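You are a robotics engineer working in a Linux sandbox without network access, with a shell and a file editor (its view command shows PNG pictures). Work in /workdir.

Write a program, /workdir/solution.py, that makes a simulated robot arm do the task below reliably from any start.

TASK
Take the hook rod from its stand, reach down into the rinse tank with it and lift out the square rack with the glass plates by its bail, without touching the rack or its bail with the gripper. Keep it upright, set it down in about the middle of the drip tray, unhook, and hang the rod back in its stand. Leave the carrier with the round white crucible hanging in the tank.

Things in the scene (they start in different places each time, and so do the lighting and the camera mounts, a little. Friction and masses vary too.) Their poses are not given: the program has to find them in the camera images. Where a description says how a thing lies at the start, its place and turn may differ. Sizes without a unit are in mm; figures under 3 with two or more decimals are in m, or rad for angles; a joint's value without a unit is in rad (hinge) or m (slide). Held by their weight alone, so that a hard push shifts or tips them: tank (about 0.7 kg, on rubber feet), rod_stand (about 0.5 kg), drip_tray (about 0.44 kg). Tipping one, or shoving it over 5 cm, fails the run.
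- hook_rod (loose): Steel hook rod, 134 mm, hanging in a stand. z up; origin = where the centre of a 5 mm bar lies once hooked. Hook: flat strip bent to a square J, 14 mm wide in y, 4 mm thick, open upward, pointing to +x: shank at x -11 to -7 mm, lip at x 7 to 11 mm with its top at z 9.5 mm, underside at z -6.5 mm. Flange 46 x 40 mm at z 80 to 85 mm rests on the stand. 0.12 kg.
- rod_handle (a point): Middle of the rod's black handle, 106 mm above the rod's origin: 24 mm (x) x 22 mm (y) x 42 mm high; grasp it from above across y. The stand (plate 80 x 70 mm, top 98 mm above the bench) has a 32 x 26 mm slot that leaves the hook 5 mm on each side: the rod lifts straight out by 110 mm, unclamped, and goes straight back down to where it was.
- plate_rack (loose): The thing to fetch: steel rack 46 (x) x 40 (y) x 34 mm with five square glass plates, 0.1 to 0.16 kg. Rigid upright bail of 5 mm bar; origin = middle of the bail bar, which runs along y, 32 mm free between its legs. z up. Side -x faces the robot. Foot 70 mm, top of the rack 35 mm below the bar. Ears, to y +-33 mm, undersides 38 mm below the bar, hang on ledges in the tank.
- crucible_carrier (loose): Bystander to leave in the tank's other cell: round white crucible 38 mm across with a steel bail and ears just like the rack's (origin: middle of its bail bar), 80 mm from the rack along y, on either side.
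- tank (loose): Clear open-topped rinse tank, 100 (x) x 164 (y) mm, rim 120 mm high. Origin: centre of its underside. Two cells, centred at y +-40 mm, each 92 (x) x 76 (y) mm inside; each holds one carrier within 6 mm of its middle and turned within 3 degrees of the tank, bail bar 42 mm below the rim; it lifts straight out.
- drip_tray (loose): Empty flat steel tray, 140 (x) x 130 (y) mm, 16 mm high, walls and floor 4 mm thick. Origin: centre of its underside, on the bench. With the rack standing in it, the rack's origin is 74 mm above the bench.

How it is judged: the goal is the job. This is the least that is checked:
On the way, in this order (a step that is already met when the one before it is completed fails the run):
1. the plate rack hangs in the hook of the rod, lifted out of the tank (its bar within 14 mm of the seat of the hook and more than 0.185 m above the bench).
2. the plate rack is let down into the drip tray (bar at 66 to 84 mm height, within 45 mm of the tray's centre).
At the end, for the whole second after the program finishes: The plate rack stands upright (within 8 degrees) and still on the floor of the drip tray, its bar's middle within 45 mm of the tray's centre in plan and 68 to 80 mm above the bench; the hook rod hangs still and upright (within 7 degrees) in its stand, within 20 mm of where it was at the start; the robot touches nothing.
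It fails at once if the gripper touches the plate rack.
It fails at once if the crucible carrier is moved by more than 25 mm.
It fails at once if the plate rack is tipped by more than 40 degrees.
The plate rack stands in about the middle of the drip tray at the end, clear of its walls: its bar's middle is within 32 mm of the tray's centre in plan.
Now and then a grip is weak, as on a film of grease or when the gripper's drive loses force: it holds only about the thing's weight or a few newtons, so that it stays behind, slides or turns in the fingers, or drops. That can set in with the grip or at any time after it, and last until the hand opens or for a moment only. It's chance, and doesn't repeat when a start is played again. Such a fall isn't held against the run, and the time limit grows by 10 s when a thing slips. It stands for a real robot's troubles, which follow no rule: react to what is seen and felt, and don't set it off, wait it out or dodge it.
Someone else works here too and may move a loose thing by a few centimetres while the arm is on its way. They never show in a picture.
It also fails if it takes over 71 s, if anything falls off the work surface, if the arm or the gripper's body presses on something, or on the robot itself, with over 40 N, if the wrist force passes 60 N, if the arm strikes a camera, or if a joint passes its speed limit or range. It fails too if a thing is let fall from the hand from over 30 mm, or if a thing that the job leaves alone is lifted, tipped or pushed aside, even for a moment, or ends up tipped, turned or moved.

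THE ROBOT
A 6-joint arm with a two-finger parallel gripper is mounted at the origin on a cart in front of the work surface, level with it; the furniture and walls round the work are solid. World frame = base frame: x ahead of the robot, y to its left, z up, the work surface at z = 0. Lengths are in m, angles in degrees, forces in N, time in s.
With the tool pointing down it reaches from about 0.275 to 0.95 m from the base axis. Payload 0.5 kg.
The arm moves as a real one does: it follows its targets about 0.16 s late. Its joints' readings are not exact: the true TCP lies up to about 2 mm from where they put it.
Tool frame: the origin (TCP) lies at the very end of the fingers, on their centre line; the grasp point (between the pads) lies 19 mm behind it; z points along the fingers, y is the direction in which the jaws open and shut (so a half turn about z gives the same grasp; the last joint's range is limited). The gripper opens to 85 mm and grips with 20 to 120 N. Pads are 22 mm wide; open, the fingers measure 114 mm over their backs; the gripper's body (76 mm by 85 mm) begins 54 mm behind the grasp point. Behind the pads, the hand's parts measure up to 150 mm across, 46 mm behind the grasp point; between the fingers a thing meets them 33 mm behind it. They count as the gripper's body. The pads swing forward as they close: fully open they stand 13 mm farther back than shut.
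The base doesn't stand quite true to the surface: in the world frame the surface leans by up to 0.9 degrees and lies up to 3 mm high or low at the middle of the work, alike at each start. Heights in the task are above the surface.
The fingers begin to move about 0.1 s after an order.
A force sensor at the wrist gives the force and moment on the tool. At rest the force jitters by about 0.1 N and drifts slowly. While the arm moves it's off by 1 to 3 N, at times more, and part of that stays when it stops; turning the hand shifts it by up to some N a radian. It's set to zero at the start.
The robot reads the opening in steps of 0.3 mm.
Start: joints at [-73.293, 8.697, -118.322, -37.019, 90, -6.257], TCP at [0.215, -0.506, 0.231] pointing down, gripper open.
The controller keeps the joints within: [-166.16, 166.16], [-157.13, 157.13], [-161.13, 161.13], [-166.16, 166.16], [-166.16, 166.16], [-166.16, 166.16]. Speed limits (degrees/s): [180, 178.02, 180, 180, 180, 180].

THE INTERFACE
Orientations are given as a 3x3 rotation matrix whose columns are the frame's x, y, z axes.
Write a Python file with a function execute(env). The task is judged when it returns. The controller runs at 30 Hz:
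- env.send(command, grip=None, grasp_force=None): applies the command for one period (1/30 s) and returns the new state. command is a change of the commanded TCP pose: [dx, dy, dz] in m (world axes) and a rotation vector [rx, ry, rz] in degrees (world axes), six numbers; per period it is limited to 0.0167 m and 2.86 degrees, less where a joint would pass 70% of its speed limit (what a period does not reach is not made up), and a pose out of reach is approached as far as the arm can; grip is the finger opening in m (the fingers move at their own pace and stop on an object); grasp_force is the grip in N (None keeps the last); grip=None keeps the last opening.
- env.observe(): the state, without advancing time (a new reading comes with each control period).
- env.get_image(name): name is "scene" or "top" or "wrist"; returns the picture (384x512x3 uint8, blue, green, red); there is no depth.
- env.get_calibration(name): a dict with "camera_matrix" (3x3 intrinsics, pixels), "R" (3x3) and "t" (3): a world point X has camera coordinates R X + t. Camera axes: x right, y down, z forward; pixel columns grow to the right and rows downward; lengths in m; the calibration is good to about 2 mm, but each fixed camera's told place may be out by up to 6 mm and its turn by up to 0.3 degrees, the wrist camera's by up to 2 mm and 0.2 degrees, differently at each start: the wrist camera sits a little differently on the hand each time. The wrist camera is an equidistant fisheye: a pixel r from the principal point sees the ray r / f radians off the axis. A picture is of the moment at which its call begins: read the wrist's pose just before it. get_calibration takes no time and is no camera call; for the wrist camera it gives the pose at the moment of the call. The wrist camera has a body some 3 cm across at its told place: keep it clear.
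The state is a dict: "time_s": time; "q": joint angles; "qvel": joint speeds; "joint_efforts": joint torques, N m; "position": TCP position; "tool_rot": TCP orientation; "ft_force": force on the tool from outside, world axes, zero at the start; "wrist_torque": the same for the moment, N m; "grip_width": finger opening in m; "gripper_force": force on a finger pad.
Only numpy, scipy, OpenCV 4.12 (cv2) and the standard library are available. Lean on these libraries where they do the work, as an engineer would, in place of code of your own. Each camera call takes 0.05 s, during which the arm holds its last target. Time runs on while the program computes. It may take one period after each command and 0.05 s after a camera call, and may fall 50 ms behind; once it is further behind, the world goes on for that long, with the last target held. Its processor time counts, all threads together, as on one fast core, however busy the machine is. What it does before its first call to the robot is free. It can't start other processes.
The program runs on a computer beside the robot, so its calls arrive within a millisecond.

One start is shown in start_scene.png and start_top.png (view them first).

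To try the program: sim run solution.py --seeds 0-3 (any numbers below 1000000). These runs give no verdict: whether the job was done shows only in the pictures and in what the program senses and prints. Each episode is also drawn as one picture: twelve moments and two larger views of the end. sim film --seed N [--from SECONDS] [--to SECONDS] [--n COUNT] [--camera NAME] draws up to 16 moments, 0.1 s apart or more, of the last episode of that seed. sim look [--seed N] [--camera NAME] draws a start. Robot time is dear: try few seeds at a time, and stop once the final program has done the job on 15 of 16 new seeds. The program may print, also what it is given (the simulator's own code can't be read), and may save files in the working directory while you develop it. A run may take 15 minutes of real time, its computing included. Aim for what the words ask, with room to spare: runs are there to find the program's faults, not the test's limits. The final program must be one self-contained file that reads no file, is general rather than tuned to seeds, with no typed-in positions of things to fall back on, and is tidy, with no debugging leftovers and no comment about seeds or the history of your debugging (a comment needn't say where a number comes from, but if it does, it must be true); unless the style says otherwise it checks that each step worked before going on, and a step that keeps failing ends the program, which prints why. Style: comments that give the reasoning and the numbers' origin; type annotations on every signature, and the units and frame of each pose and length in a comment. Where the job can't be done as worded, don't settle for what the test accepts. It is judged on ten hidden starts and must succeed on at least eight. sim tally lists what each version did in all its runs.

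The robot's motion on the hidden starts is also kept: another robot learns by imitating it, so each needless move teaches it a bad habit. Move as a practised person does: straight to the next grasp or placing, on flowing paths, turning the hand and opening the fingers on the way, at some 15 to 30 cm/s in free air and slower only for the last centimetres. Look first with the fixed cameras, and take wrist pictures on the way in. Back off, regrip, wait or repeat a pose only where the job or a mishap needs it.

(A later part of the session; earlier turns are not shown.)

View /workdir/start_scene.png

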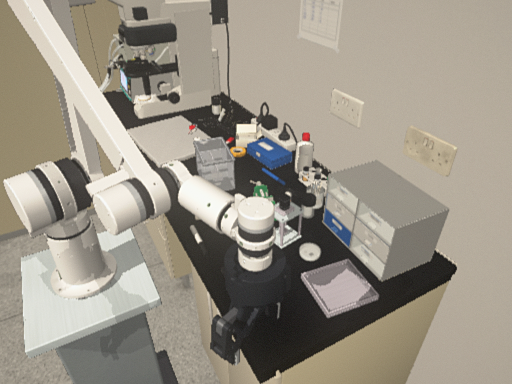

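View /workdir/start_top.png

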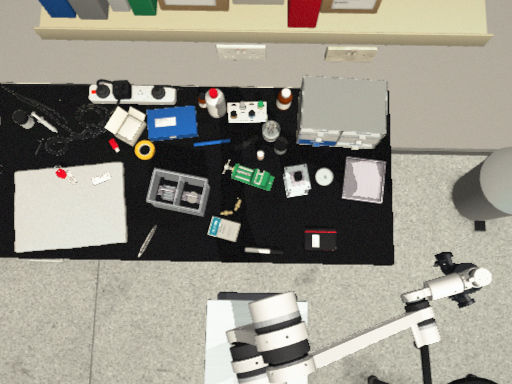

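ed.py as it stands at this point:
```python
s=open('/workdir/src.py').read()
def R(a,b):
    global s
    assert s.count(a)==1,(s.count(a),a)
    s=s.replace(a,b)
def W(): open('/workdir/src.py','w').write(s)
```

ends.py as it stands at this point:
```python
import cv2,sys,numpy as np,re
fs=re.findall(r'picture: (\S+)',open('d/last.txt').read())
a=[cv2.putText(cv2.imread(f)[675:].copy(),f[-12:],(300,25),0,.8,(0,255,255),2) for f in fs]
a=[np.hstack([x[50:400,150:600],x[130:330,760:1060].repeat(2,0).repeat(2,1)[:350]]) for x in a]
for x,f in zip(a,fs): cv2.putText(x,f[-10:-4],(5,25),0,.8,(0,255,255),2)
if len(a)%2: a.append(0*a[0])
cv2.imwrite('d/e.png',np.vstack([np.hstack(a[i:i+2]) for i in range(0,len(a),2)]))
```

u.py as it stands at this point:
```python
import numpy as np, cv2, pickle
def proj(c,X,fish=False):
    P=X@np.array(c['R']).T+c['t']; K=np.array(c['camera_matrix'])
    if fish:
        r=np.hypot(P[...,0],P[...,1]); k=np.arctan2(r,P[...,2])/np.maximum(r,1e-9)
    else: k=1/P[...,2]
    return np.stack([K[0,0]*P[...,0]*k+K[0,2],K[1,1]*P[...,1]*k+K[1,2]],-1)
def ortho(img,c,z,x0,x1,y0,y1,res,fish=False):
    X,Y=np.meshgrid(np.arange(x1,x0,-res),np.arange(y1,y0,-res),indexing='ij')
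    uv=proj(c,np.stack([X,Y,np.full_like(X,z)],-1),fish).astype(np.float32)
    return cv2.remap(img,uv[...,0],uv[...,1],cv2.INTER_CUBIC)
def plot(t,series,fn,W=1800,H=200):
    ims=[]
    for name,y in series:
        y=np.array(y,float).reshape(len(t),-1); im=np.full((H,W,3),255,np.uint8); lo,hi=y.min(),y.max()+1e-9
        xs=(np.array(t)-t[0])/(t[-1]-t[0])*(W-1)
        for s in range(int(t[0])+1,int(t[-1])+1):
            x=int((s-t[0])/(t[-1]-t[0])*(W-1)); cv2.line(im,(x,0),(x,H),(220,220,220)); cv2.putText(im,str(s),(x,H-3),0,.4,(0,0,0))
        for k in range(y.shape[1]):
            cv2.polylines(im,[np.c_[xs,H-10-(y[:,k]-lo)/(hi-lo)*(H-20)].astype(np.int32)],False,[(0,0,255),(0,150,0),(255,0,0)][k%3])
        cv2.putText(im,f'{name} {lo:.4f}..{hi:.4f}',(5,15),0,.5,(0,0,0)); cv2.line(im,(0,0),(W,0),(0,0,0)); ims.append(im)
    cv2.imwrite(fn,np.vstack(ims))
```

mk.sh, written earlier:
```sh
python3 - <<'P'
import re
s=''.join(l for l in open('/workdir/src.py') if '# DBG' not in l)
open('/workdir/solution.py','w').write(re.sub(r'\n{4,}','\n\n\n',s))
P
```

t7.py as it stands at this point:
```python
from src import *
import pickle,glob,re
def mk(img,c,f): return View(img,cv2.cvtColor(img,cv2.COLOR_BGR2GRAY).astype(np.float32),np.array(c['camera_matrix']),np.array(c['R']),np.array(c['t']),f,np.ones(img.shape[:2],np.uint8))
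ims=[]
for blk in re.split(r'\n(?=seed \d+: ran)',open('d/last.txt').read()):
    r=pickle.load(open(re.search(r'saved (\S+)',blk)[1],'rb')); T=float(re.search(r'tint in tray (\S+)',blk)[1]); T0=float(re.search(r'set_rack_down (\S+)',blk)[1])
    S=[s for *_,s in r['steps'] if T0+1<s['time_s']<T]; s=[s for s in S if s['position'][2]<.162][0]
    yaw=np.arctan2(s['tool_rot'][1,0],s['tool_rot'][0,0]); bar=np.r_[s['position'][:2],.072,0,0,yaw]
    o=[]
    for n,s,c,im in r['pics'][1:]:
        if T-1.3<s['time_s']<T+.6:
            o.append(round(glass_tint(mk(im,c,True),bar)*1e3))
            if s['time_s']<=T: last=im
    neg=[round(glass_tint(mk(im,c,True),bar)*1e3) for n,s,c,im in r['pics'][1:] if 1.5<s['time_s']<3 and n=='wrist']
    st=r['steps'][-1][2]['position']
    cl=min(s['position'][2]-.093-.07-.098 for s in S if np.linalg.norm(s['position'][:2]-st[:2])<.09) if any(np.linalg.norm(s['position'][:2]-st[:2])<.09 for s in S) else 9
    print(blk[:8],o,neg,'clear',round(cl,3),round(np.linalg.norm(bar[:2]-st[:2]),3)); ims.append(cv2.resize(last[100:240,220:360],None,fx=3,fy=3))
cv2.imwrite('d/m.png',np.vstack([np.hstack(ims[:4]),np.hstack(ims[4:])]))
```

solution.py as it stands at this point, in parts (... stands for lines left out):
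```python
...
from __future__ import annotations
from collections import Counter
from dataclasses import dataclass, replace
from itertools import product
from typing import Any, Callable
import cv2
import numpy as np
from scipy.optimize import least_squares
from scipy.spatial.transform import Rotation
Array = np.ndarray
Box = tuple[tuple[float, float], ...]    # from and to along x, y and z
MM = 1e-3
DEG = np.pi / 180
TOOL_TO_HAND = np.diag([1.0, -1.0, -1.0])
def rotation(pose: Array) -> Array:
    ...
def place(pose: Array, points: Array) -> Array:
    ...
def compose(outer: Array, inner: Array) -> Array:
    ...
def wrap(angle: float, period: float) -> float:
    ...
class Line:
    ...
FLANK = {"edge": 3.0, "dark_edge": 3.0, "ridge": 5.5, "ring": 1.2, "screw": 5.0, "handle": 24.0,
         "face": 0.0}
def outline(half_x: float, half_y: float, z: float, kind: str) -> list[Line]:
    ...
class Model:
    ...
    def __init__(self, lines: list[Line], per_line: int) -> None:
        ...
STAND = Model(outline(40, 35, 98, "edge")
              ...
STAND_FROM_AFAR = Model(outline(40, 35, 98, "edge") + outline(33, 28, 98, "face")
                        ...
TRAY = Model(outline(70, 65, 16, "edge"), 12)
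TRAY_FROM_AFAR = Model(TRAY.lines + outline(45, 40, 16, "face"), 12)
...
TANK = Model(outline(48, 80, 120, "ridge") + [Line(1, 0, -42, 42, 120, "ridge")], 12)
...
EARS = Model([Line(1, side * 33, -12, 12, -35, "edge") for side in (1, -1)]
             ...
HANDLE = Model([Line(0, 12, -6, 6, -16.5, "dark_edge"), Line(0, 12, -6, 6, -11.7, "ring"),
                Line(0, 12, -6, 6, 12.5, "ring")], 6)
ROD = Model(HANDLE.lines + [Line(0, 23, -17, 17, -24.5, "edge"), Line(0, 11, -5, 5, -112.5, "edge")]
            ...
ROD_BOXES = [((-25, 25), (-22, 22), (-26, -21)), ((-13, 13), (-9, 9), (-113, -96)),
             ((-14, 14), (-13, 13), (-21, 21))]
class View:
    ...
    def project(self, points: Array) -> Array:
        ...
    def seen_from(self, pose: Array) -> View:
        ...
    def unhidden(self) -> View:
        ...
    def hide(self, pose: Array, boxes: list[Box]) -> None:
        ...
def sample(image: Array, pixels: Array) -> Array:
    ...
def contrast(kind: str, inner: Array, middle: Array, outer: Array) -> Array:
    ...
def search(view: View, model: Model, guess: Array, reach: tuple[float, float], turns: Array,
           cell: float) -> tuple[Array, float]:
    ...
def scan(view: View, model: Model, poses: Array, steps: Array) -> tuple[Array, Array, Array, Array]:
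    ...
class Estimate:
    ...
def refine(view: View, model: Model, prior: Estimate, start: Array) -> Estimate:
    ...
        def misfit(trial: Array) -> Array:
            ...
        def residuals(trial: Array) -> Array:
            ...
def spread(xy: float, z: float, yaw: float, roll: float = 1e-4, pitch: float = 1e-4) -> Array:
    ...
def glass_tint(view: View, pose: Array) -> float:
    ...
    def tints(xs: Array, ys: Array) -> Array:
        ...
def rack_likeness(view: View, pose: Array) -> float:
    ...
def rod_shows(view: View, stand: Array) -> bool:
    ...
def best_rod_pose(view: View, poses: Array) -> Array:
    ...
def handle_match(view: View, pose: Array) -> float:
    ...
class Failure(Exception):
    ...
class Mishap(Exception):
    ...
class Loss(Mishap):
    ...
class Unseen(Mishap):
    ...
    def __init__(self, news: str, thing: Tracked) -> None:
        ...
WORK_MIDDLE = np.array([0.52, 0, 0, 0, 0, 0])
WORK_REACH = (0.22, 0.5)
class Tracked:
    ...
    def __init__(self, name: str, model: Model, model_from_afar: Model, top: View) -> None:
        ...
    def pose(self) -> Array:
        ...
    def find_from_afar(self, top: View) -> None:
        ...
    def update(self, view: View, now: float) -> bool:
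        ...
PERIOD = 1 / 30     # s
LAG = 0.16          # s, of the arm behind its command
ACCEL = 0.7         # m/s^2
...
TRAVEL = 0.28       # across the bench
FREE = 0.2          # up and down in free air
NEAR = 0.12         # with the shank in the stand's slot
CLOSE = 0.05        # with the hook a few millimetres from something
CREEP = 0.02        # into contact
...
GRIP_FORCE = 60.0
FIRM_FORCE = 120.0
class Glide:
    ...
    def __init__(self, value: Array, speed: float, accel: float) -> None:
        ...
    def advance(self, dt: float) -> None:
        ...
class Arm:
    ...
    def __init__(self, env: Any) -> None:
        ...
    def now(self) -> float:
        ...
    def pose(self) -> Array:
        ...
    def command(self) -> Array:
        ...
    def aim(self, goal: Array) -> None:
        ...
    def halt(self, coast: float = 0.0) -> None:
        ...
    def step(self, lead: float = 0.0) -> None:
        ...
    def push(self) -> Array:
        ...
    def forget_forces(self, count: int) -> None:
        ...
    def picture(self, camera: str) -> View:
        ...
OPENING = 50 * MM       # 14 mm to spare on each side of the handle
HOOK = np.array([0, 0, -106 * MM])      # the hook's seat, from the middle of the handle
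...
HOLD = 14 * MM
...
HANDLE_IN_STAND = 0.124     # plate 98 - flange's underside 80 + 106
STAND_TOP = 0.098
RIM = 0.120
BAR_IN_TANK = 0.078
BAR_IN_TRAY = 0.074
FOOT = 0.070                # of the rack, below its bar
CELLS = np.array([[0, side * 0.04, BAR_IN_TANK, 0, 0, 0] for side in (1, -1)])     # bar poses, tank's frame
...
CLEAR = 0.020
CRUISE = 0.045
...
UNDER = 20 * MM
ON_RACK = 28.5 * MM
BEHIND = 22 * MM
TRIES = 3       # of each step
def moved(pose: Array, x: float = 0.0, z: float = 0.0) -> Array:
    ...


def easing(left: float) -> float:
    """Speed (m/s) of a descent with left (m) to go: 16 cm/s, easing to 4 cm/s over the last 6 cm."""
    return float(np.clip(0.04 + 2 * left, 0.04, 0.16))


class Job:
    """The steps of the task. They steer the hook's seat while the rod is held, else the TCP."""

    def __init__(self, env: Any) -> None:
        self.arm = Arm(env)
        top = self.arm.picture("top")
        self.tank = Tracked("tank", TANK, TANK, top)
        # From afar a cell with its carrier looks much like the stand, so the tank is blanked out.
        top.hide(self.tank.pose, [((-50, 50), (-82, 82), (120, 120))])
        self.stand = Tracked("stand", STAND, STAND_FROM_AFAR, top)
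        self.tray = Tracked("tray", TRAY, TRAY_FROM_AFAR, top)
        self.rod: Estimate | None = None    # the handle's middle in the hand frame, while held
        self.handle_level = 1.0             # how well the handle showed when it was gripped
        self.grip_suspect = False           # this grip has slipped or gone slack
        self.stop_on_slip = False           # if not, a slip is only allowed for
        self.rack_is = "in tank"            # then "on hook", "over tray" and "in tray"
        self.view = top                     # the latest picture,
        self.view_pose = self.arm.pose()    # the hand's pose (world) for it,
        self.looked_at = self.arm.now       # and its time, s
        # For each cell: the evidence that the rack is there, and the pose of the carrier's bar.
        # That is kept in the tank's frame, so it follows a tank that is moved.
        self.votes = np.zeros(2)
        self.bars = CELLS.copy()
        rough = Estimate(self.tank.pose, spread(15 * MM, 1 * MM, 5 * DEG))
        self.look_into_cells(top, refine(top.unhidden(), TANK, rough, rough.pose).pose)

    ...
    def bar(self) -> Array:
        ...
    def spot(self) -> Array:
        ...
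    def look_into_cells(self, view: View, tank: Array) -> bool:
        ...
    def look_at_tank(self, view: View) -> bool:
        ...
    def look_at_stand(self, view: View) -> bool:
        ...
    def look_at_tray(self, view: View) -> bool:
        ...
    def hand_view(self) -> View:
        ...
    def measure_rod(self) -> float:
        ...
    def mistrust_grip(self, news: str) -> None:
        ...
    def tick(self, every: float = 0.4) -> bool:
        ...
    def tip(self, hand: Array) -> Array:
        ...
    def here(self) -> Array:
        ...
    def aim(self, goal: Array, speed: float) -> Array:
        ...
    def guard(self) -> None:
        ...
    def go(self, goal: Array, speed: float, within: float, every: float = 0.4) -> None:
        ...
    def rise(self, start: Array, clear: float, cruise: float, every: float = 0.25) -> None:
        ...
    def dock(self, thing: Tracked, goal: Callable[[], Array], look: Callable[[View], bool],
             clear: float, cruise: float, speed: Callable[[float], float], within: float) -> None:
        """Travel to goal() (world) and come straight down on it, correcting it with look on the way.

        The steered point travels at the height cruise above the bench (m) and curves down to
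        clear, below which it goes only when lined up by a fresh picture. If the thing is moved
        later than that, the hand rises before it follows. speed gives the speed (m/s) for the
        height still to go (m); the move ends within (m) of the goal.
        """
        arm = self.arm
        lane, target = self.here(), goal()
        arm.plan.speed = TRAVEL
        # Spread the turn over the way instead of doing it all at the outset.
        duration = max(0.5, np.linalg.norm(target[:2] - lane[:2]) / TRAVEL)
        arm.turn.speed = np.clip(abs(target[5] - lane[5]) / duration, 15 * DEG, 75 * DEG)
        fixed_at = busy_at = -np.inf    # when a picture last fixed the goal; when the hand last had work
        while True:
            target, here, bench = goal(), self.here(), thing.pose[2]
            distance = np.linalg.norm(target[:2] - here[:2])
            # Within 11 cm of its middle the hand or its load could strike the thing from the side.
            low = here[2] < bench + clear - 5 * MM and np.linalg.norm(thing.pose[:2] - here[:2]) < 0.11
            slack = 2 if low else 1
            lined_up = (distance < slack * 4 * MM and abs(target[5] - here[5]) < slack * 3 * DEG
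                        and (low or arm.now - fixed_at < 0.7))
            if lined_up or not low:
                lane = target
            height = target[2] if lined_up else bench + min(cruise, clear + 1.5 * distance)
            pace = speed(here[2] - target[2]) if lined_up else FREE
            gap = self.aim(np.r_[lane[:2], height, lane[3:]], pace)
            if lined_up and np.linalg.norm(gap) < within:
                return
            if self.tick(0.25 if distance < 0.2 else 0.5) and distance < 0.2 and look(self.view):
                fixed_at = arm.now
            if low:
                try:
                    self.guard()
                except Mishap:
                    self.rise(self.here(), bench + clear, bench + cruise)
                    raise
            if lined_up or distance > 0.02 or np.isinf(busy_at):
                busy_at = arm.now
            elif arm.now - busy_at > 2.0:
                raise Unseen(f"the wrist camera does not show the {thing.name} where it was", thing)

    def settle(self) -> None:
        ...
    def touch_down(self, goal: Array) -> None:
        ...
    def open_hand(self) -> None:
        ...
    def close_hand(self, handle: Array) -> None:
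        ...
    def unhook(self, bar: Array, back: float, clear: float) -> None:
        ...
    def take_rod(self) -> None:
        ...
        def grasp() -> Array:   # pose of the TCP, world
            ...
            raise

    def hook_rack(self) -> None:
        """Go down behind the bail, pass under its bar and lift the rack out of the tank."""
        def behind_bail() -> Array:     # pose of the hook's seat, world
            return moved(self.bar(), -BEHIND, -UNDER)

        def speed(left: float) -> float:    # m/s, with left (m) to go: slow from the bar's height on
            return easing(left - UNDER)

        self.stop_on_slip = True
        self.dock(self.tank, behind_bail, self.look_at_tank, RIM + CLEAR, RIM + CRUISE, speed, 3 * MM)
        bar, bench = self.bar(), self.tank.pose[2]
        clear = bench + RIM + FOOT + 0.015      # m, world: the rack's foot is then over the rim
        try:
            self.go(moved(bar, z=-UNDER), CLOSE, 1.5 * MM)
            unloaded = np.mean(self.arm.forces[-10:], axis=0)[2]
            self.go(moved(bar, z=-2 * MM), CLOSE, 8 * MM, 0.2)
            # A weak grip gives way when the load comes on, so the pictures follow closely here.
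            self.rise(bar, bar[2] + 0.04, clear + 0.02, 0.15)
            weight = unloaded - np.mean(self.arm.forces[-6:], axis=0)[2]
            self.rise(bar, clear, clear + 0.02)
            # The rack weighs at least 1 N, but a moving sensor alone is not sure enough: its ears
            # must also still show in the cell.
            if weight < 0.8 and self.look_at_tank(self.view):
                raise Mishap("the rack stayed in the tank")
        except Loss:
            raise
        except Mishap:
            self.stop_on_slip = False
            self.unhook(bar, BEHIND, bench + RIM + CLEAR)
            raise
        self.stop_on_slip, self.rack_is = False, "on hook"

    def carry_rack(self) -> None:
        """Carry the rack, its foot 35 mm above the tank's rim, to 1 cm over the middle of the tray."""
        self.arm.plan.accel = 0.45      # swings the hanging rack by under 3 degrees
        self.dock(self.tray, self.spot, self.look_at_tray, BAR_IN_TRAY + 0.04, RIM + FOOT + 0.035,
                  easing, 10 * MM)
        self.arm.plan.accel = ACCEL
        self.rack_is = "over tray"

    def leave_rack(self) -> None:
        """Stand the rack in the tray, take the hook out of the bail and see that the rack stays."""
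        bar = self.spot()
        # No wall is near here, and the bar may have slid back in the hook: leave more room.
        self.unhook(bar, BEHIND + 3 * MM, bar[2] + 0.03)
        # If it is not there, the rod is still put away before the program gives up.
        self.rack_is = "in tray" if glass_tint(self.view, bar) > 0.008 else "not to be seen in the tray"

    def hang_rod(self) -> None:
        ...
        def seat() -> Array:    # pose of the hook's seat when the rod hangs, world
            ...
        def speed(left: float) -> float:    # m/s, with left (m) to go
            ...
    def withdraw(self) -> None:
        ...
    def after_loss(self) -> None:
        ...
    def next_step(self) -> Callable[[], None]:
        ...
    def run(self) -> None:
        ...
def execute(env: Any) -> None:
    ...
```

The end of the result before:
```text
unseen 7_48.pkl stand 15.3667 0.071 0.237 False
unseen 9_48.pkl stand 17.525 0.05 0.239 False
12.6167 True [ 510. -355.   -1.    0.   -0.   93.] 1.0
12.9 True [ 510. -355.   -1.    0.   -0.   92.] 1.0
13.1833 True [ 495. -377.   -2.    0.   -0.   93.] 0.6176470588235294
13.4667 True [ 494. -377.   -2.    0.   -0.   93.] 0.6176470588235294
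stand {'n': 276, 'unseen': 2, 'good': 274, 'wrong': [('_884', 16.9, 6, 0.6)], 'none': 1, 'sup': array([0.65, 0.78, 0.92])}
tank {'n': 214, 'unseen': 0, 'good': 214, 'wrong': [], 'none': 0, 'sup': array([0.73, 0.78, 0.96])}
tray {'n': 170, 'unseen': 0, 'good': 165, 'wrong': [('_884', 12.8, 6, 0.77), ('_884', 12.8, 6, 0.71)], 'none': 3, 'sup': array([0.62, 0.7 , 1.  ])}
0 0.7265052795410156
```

```bash
cd /workdir; cp src_prev.py src.py; python3 - <<'E'
from ed import *
R('''            height = target[2] if lined_up else bench + min(cruise, clear + 1.5 * distance)
''','''            cruise = min(cruise, clear + 1.5 * distance)    # never up again just to follow a thing
            height = target[2] if lined_up else bench + cruise
''')
R("self.rise(self.here(), bench + clear, bench + cruise)","self.rise(self.here(), bench + clear, bench + clear + 0.02)")
W()
E
sh mk.sh; awk 'length>110{print FNR": "length}' solution.py; sim run solution.py --seeds 108 > d/a.txt;  sim run solution.py --seeds 200-206 > d/b.txt; cat d/a.txt d/b.txt > d/last.txt; grep -vE 'drawn|printed' d/last.txt; python3 ends.py
```

View /workdir/d/e.png

```text
seed 108: ran (22.12 s, 0.59 s of it while the program computed)
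  peaks (forces smoothed over 0.04 s; joint_speed as a share of its limit): {'wrist_N': 7.05, 'joint_speed': 0.25}; upsets: ['drip_tray was moved 27 mm at 13.1 s']
    Done: the rack stands in the tray and the rod hangs in its stand.
1 run
seed 200: ran (21.04 s, 0.54 s of it while the program computed)
  peaks (forces smoothed over 0.04 s; joint_speed as a share of its limit): {'wrist_N': 5.3, 'joint_speed': 0.31}
    Done: the rack stands in the tray and the rod hangs in its stand.
seed 201: ran (21.65 s, 0.57 s of it while the program computed)
  peaks (forces smoothed over 0.04 s; joint_speed as a share of its limit): {'wrist_N': 6.64, 'joint_speed': 0.25}
    Done: the rack stands in the tray and the rod hangs in its stand.
seed 202: ran (21.51 s, 0.61 s of it while the program computed)
  peaks (forces smoothed over 0.04 s; joint_speed as a share of its limit): {'wrist_N': 5.37, 'joint_speed': 0.32}
    Done: the rack stands in the tray and the rod hangs in its stand.
seed 203: ran (21.72 s, 0.67 s of it while the program computed)
  peaks (forces smoothed over 0.04 s; joint_speed as a share of its limit): {'wrist_N': 7.46, 'joint_speed': 0.28}; upsets: ['drip_tray was moved 23 mm at 14.4 s']
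    Done: the rack stands in the tray and the rod hangs in its stand.
seed 204: ran (21.52 s, 0.6 s of it while the program computed)
  peaks (forces smoothed over 0.04 s; joint_speed as a share of its limit): {'wrist_N': 6.89, 'joint_speed': 0.24}
    Done: the rack stands in the tray and the rod hangs in its stand.
seed 205: ran (21.45 s, 0.57 s of it while the program computed)
  peaks (forces smoothed over 0.04 s; joint_speed as a share of its limit): {'wrist_N': 6.82, 'joint_speed': 0.34}; upsets: ['drip_tray was moved 21 mm at 3.4 s']
    Done: the rack stands in the tray and the rod hangs in its stand.
seed 206: ran (20.68 s, 0.63 s of it while the program computed)
  peaks (forces smoothed over 0.04 s; joint_speed as a share of its limit): {'wrist_N': 3.23, 'joint_speed': 0.2}; upsets: ['drip_tray was moved 22 mm at 13.8 s']
    Done: the rack stands in the tray and the rod hangs in its stand.
7 run
```

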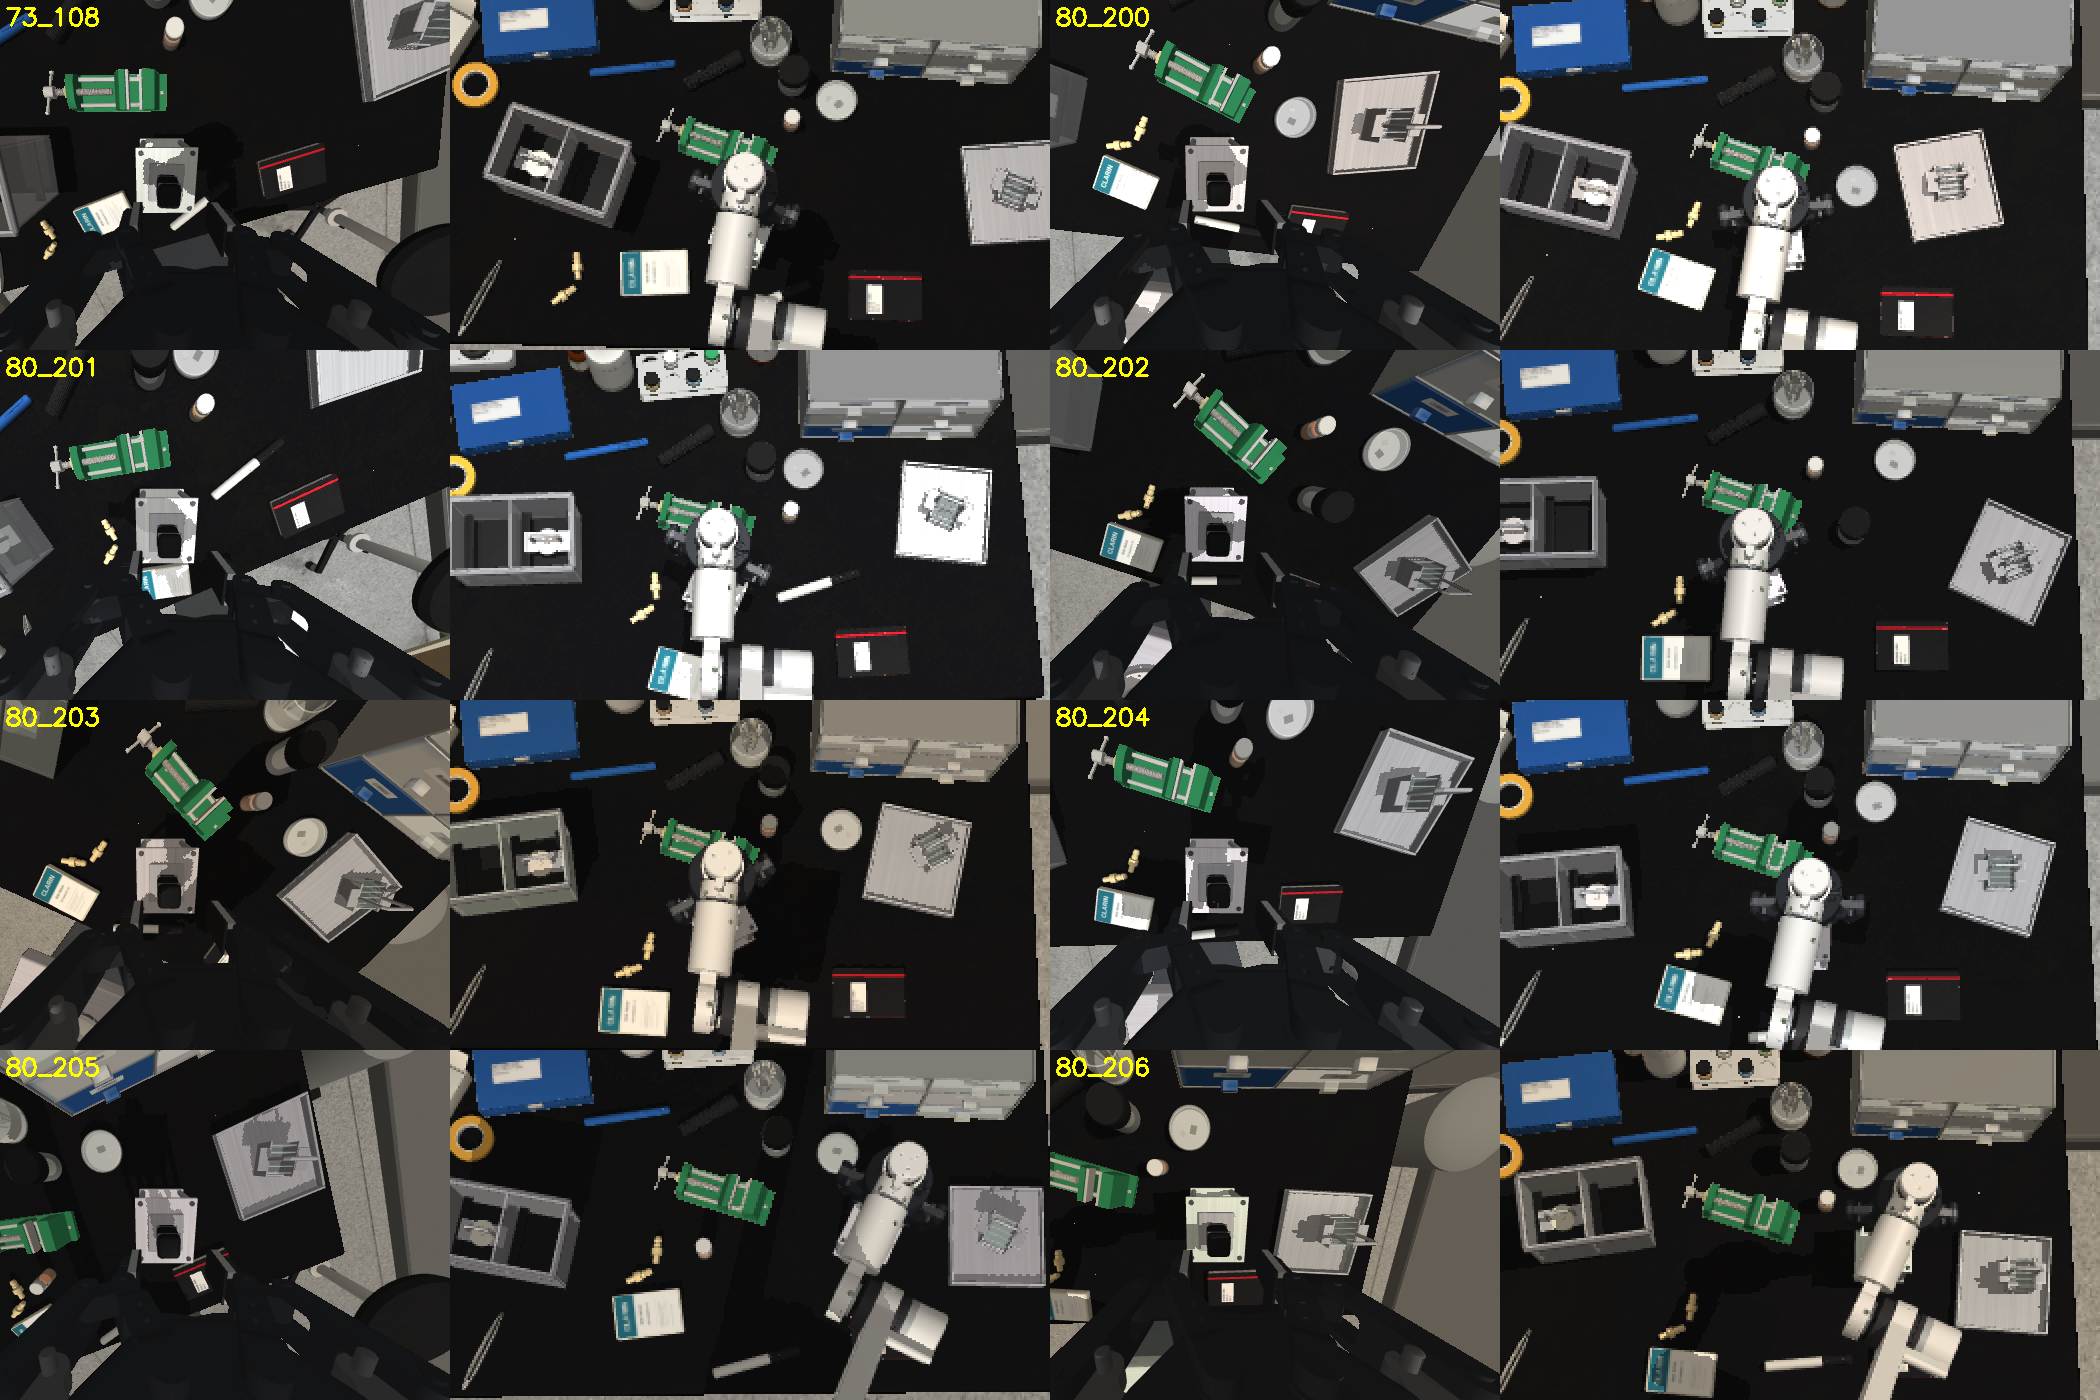

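```bash
cd /workdir; sed 's/if not name.startswith(("cell", "tray")) or e.support < 0.7: print/print/' src.py | cat - devtail.py > dev.py; sim run dev.py --seeds 203 > d/last.txt; grep -E 'peaks|tray|==|saved' d/last.txt; python3 - <<'E'
from u import *
import re
r=pickle.load(open(re.search(r'saved (\S+)',open('d/last.txt').read())[1],'rb'))
a=[cv2.putText(im[20:330,130:480].copy(),f"{s['time_s']:.2f} z{s['position'][2]:.3f}",(3,300),0,.6,(0,255,255),2) for n,s,c,im in r['pics'] if 13.4<s['time_s']<16.5][:8]
cv2.imwrite('d/m.png',np.vstack([np.hstack(a[i:i+4]) for i in (0,4)]))
for *_,s in r['steps']:
    if 13.9<s['time_s']<15: print(round(s['time_s'],2),s['position'].round(4),s['ft_force'].round(1))
E
```

View /workdir/d/m.png

```text
  peaks (forces smoothed over 0.04 s; joint_speed as a share of its limit): {'wrist_N': 7.46, 'joint_speed': 0.28}; upsets: ['drip_tray was moved 23 mm at 14.4 s']
    afar tray [ 0.544 -0.283 -0.262] 0.89
    == take_rod 0.0
    == hook_rack 5.6
    == carry_rack 10.7833
      12.63 tray   [ 5.466e+02 -2.917e+02 -1.000e-01] [ -0.   -0.  -13.2] 1.00
      12.92 tray   [ 5.467e+02 -2.920e+02 -2.000e-01] [ -0.  -0. -13.] 0.94
      13.20 tray   [ 5.469e+02 -2.920e+02  1.000e-01] [ -0.   -0.  -12.9] 0.87
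      13.48 tray   [ 5.469e+02 -2.923e+02 -5.000e-01] [ -0.   -0.  -12.9] 0.94
      13.77 tray   [ 546.9 -292.5   -1.7] [ -0.  -0. -13.] 0.97
      14.05 tray   [ 546.8 -292.6   -2.6] [ -0.   -0.  -12.9] 1.00
      14.33 tray   [ 546.7 -292.6   -3.1] [ -0.   -0.  -12.9] 1.00
    == leave_rack 14.3333
    tint in tray 16.1667 0.04170263260654166
    == hang_rod 16.1667
    == withdraw 19.7333
    Done: the rack stands in the tray and the rod hangs in its stand.
    saved /workdir/d/r27174_2964_174.pkl
13.92 [ 0.55   -0.289   0.2422] [ 2.1 -0.7 -2.3]
13.95 [ 0.5503 -0.29    0.2378] [ 2.1 -0.5 -2.5]
13.98 [ 0.5505 -0.2909  0.2332] [ 2.3 -0.8 -2.4]
14.02 [ 0.5505 -0.2916  0.2283] [ 1.6 -1.1 -2.4]
14.05 [ 0.5505 -0.2921  0.2234] [ 1.8 -1.5 -2.9]
14.13 [ 0.5504 -0.2929  0.2112] [ 1.9 -1.1 -2.3]
14.17 [ 0.5502 -0.2929  0.2067] [ 1.8 -0.4 -3.9]
14.2 [ 0.55   -0.2929  0.2027] [ 1.3  0.1 -3.6]
14.23 [ 0.55   -0.2929  0.1991] [ 0.8  0.4 -3.6]
14.27 [ 0.5499 -0.2929  0.1955] [ 1.2  0.5 -3. ]
14.3 [ 0.5498 -0.2928  0.1921] [ 1.3  0.4 -2.9]
14.33 [ 0.5496 -0.2927  0.1889] [ 1.  -0.3 -2.5]
14.42 [ 0.5493 -0.2924  0.1815] [ 1.5 -0.1 -2. ]
14.45 [ 0.5491 -0.2923  0.1789] [ 1.7 -0.3 -2.4]
14.48 [ 0.549  -0.2922  0.1767] [ 1.9 -0.5 -2.4]
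14.52 [ 0.549  -0.2922  0.1747] [ 1.9 -0.4 -2.1]
14.55 [ 0.549  -0.2922  0.1728] [ 1.6 -0.5 -2.6]
14.58 [ 0.549  -0.2922  0.171 ] [ 1.8 -0.4 -2.5]
14.62 [ 0.5489 -0.2922  0.1693] [ 1.9 -0.9 -2.4]
14.7 [ 0.5489 -0.2922  0.1653] [ 2.  -0.3 -2.6]
14.73 [ 0.5489 -0.2922  0.1639] [ 1.8 -0.2 -1.7]
14.77 [ 0.549  -0.2922  0.1628] [ 1.8 -0.3 -1.2]
14.8 [ 0.5491 -0.2923  0.1616] [ 2.1  0.2 -1.3]
14.83 [ 0.5492 -0.2923  0.1605] [ 1.5  0.2 -1. ]
14.87 [ 0.5491 -0.2924  0.1591] [ 1.8 -0.2 -1.1]
14.9 [ 0.549  -0.2925  0.1577] [ 2.2 -0.6 -0.8]
14.98 [ 0.5488 -0.2925  0.1539] [ 1.6 -0.4 -1.2]
```

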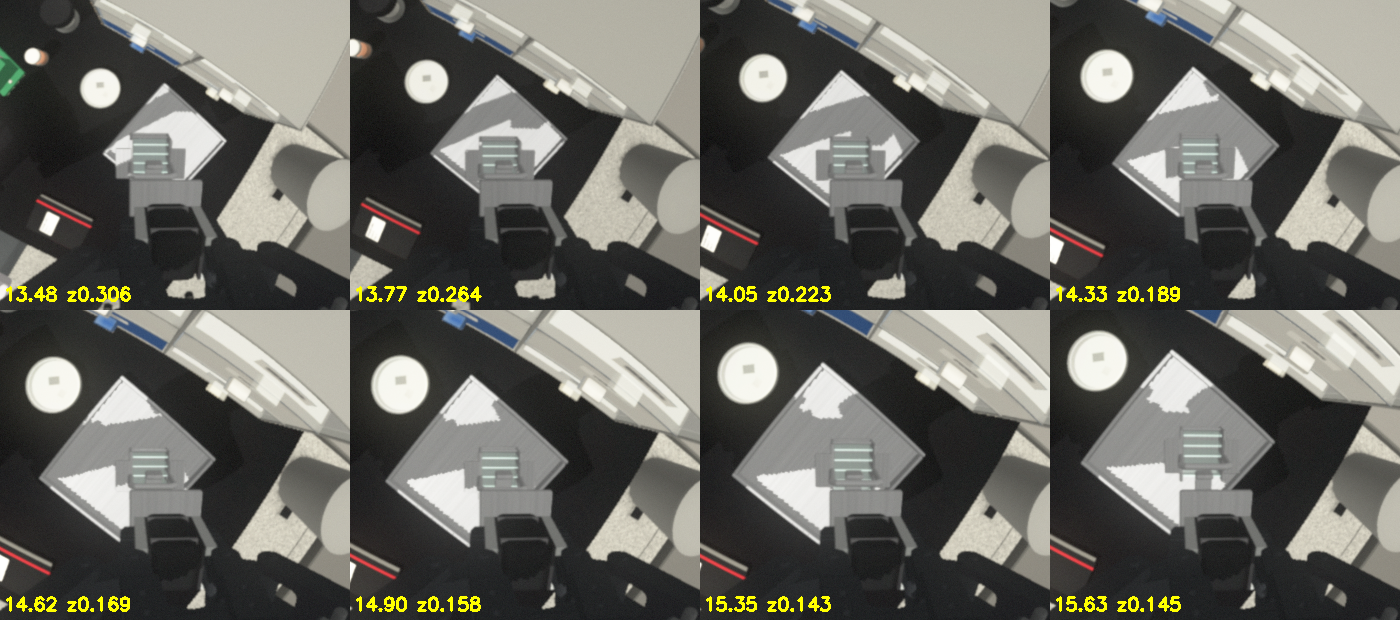

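```bash
cd /workdir; python3 - <<'E'
from ed import *
R('''        """Carry the rack, its foot 35 mm above the tank's rim, to 1 cm over the middle of the tray."""
''','''        """Carry the rack, its foot 35 mm above the tank's rim, and stand it in the middle of the tray.

        The tray can be moved until the rack is in it. So it is watched until the hook has sunk
        12 mm below the bar, from where rising again still takes the rack along.
        """
        def under_bar() -> Array:   # pose of the hook's seat, world
            return moved(self.spot(), z=-UNDER)

''')
R('''self.dock(self.tray, self.spot, self.look_at_tray, BAR_IN_TRAY + 0.04, RIM + FOOT + 0.035,
                  easing, 10 * MM)''','''self.dock(self.tray, under_bar, self.look_at_tray, BAR_IN_TRAY + 0.03, RIM + FOOT + 0.035,
                  easing_to_bar, UNDER - 12 * MM)''')
R('''        def speed(left: float) -> float:    # m/s, with left (m) to go: slow from the bar's height on
            return easing(left - UNDER)

''','')
R("RIM + CLEAR, RIM + CRUISE, speed, 3 * MM)","RIM + CLEAR, RIM + CRUISE, easing_to_bar, 3 * MM)")
R('''class Job:''','''def easing_to_bar(left: float) -> float:
    """The same (m/s) for a hook with left (m) to go to pass under the bar: slow from the bar's height."""
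    return easing(left - UNDER)


class Job:''')
R('''            if self.tick(0.25 if distance < 0.2 else 0.5) and distance < 0.2 and look(self.view):''','''            every = 0.15 if low else 0.25 if distance < 0.2 else 0.5    # s between pictures
            if self.tick(every) and distance < 0.2 and look(self.view):''')
import ed
ed.s=ed.s.replace('"over tray"','"set down"')
R("Stand the rack in the tray, take the hook out of the bail and see that the rack stays.","Take the hook out of the bail and see that the rack stays in the tray.")
W()
E
sh mk.sh; awk 'length>110{print FNR": "length}' solution.py; sim run solution.py --seeds 203 > d/a.txt;  sim run solution.py --seeds 206 > d/b.txt; cat d/a.txt d/b.txt > d/last.txt; grep -vE 'drawn|printed' d/last.txt; python3 ends.py; sim film --seed 203 --from 14.2 --to 17.5 --n 12 --camera wrist
```

View /workdir/d/e.png

```text
seed 203: ran (22.94 s, 0.61 s of it while the program computed)
  peaks (forces smoothed over 0.04 s; joint_speed as a share of its limit): {'wrist_N': 7.3, 'joint_speed': 0.28}; upsets: ['drip_tray was moved 23 mm at 14.3 s']
    Done: the rack stands in the tray and the rod hangs in its stand.
1 run
seed 206: ran (21.93 s, 0.58 s of it while the program computed)
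  peaks (forces smoothed over 0.04 s; joint_speed as a share of its limit): {'wrist_N': 3.85, 'joint_speed': 0.2}; upsets: ['drip_tray was moved 22 mm at 13.7 s']
    Done: the rack stands in the tray and the rod hangs in its stand.
1 run
picture: /workdir/pics/part_0_203.png
```

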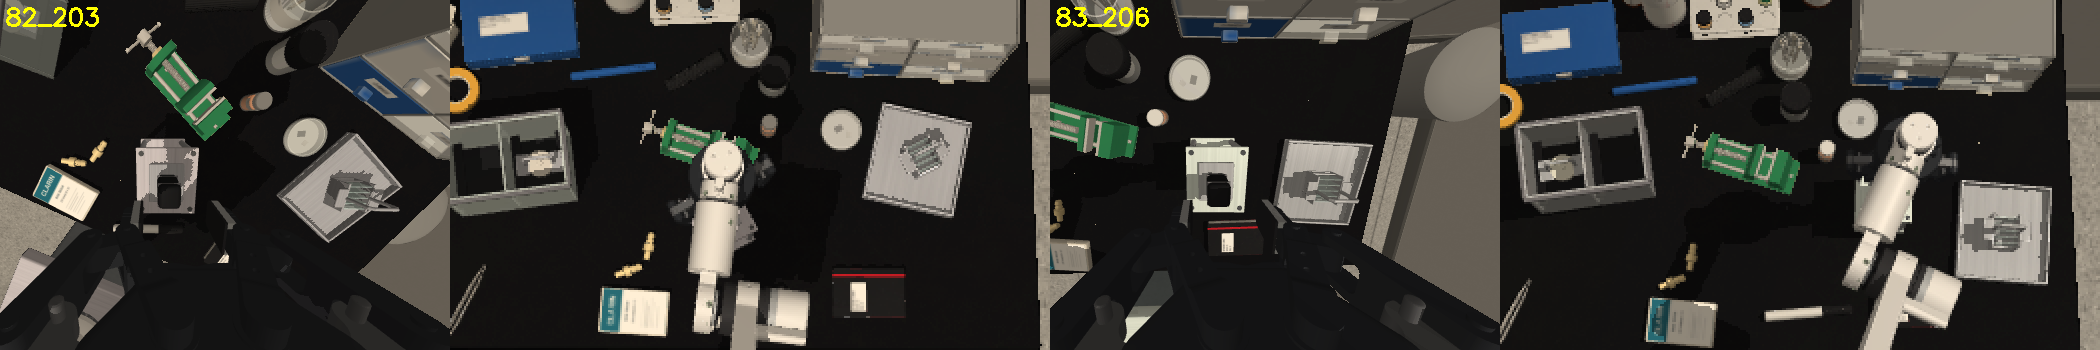

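View /workdir/pics/part_0_203.png

```bash
cd /workdir; sim run solution.py --seeds 300-307 > d/last.txt; grep -vE 'drawn|printed' d/last.txt; python3 ends.py
```

View /workdir/d/e.png

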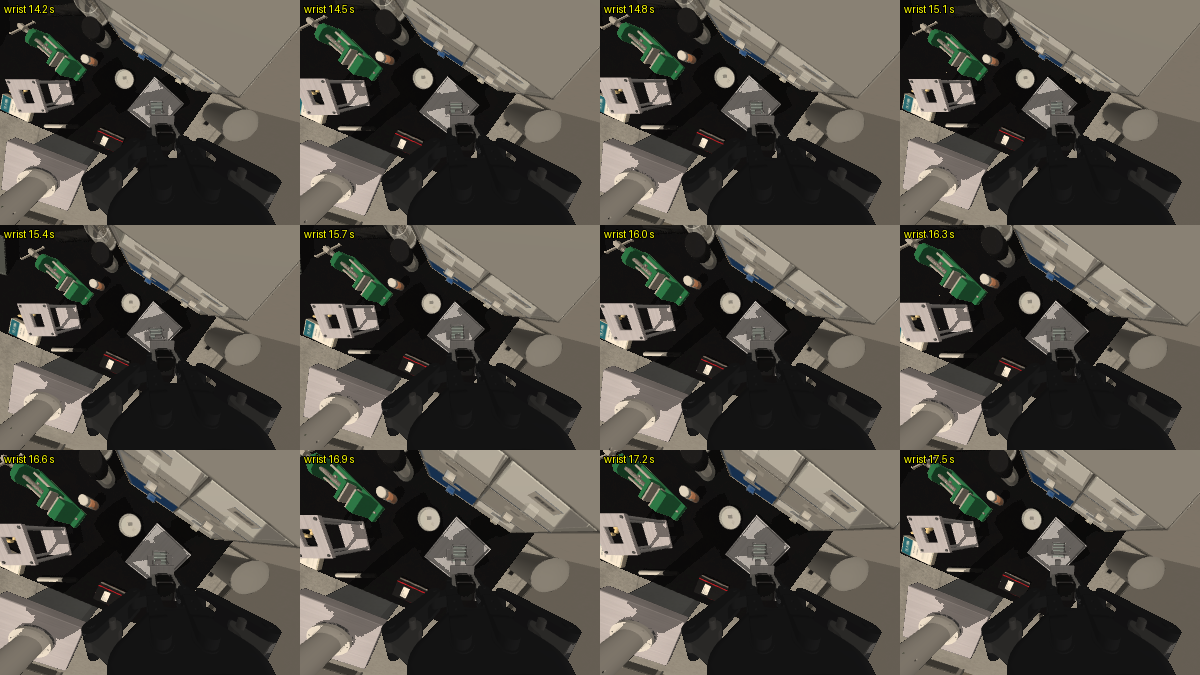

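```text
seed 300: ran (20.36 s, 0.59 s of it while the program computed)
  peaks (forces smoothed over 0.04 s; joint_speed as a share of its limit): {'wrist_N': 7.43, 'joint_speed': 0.22}; upsets: ['drip_tray was moved 15 mm at 3.7 s']
    Done: the rack stands in the tray and the rod hangs in its stand.
seed 301: ran (20.54 s, 0.57 s of it while the program computed)
  peaks (forces smoothed over 0.04 s; joint_speed as a share of its limit): {'wrist_N': 5.83, 'joint_speed': 0.22}; upsets: ['drip_tray was moved 23 mm at 1.5 s']
    Done: the rack stands in the tray and the rod hangs in its stand.
seed 302: ran (20.38 s, 0.62 s of it while the program computed)
  peaks (forces smoothed over 0.04 s; joint_speed as a share of its limit): {'wrist_N': 4.28, 'joint_speed': 0.21}; upsets: ['drip_tray was moved 35 mm at 2.6 s']
    Done: the rack stands in the tray and the rod hangs in its stand.
seed 303: ran (20.53 s, 0.55 s of it while the program computed)
  peaks (forces smoothed over 0.04 s; joint_speed as a share of its limit): {'wrist_N': 3.51, 'joint_speed': 0.19}
    Done: the rack stands in the tray and the rod hangs in its stand.
seed 304: ran (21.03 s, 0.5 s of it while the program computed)
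  peaks (forces smoothed over 0.04 s; joint_speed as a share of its limit): {'wrist_N': 4.19, 'joint_speed': 0.21}
    Done: the rack stands in the tray and the rod hangs in its stand.
seed 305: ran (19.83 s, 0.62 s of it while the program computed)
  peaks (forces smoothed over 0.04 s; joint_speed as a share of its limit): {'wrist_N': 4.97, 'joint_speed': 0.26}; upsets: ['drip_tray was moved 32 mm at 2.3 s']
    Done: the rack stands in the tray and the rod hangs in its stand.
seed 306: ran (21.51 s, 0.62 s of it while the program computed)
  peaks (forces smoothed over 0.04 s; joint_speed as a share of its limit): {'wrist_N': 5.81, 'joint_speed': 0.22}; upsets: ['drip_tray was moved 31 mm at 1.3 s']
    Done: the rack stands in the tray and the rod hangs in its stand.
seed 307: ran (13.77 s, 0.92 s of it while the program computed)
  peaks (forces smoothed over 0.04 s; joint_speed as a share of its limit): {'wrist_N': 1.37, 'joint_speed': 0.27}
    4.9 s: the wrist camera does not show the stand where it was.
    8.5 s: the wrist camera does not show the stand where it was.
    12.5 s: the wrist camera does not show the stand where it was.
    Stopped: take_rod went wrong 3 times: the wrist camera does not show the stand where it was.
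8 run
```

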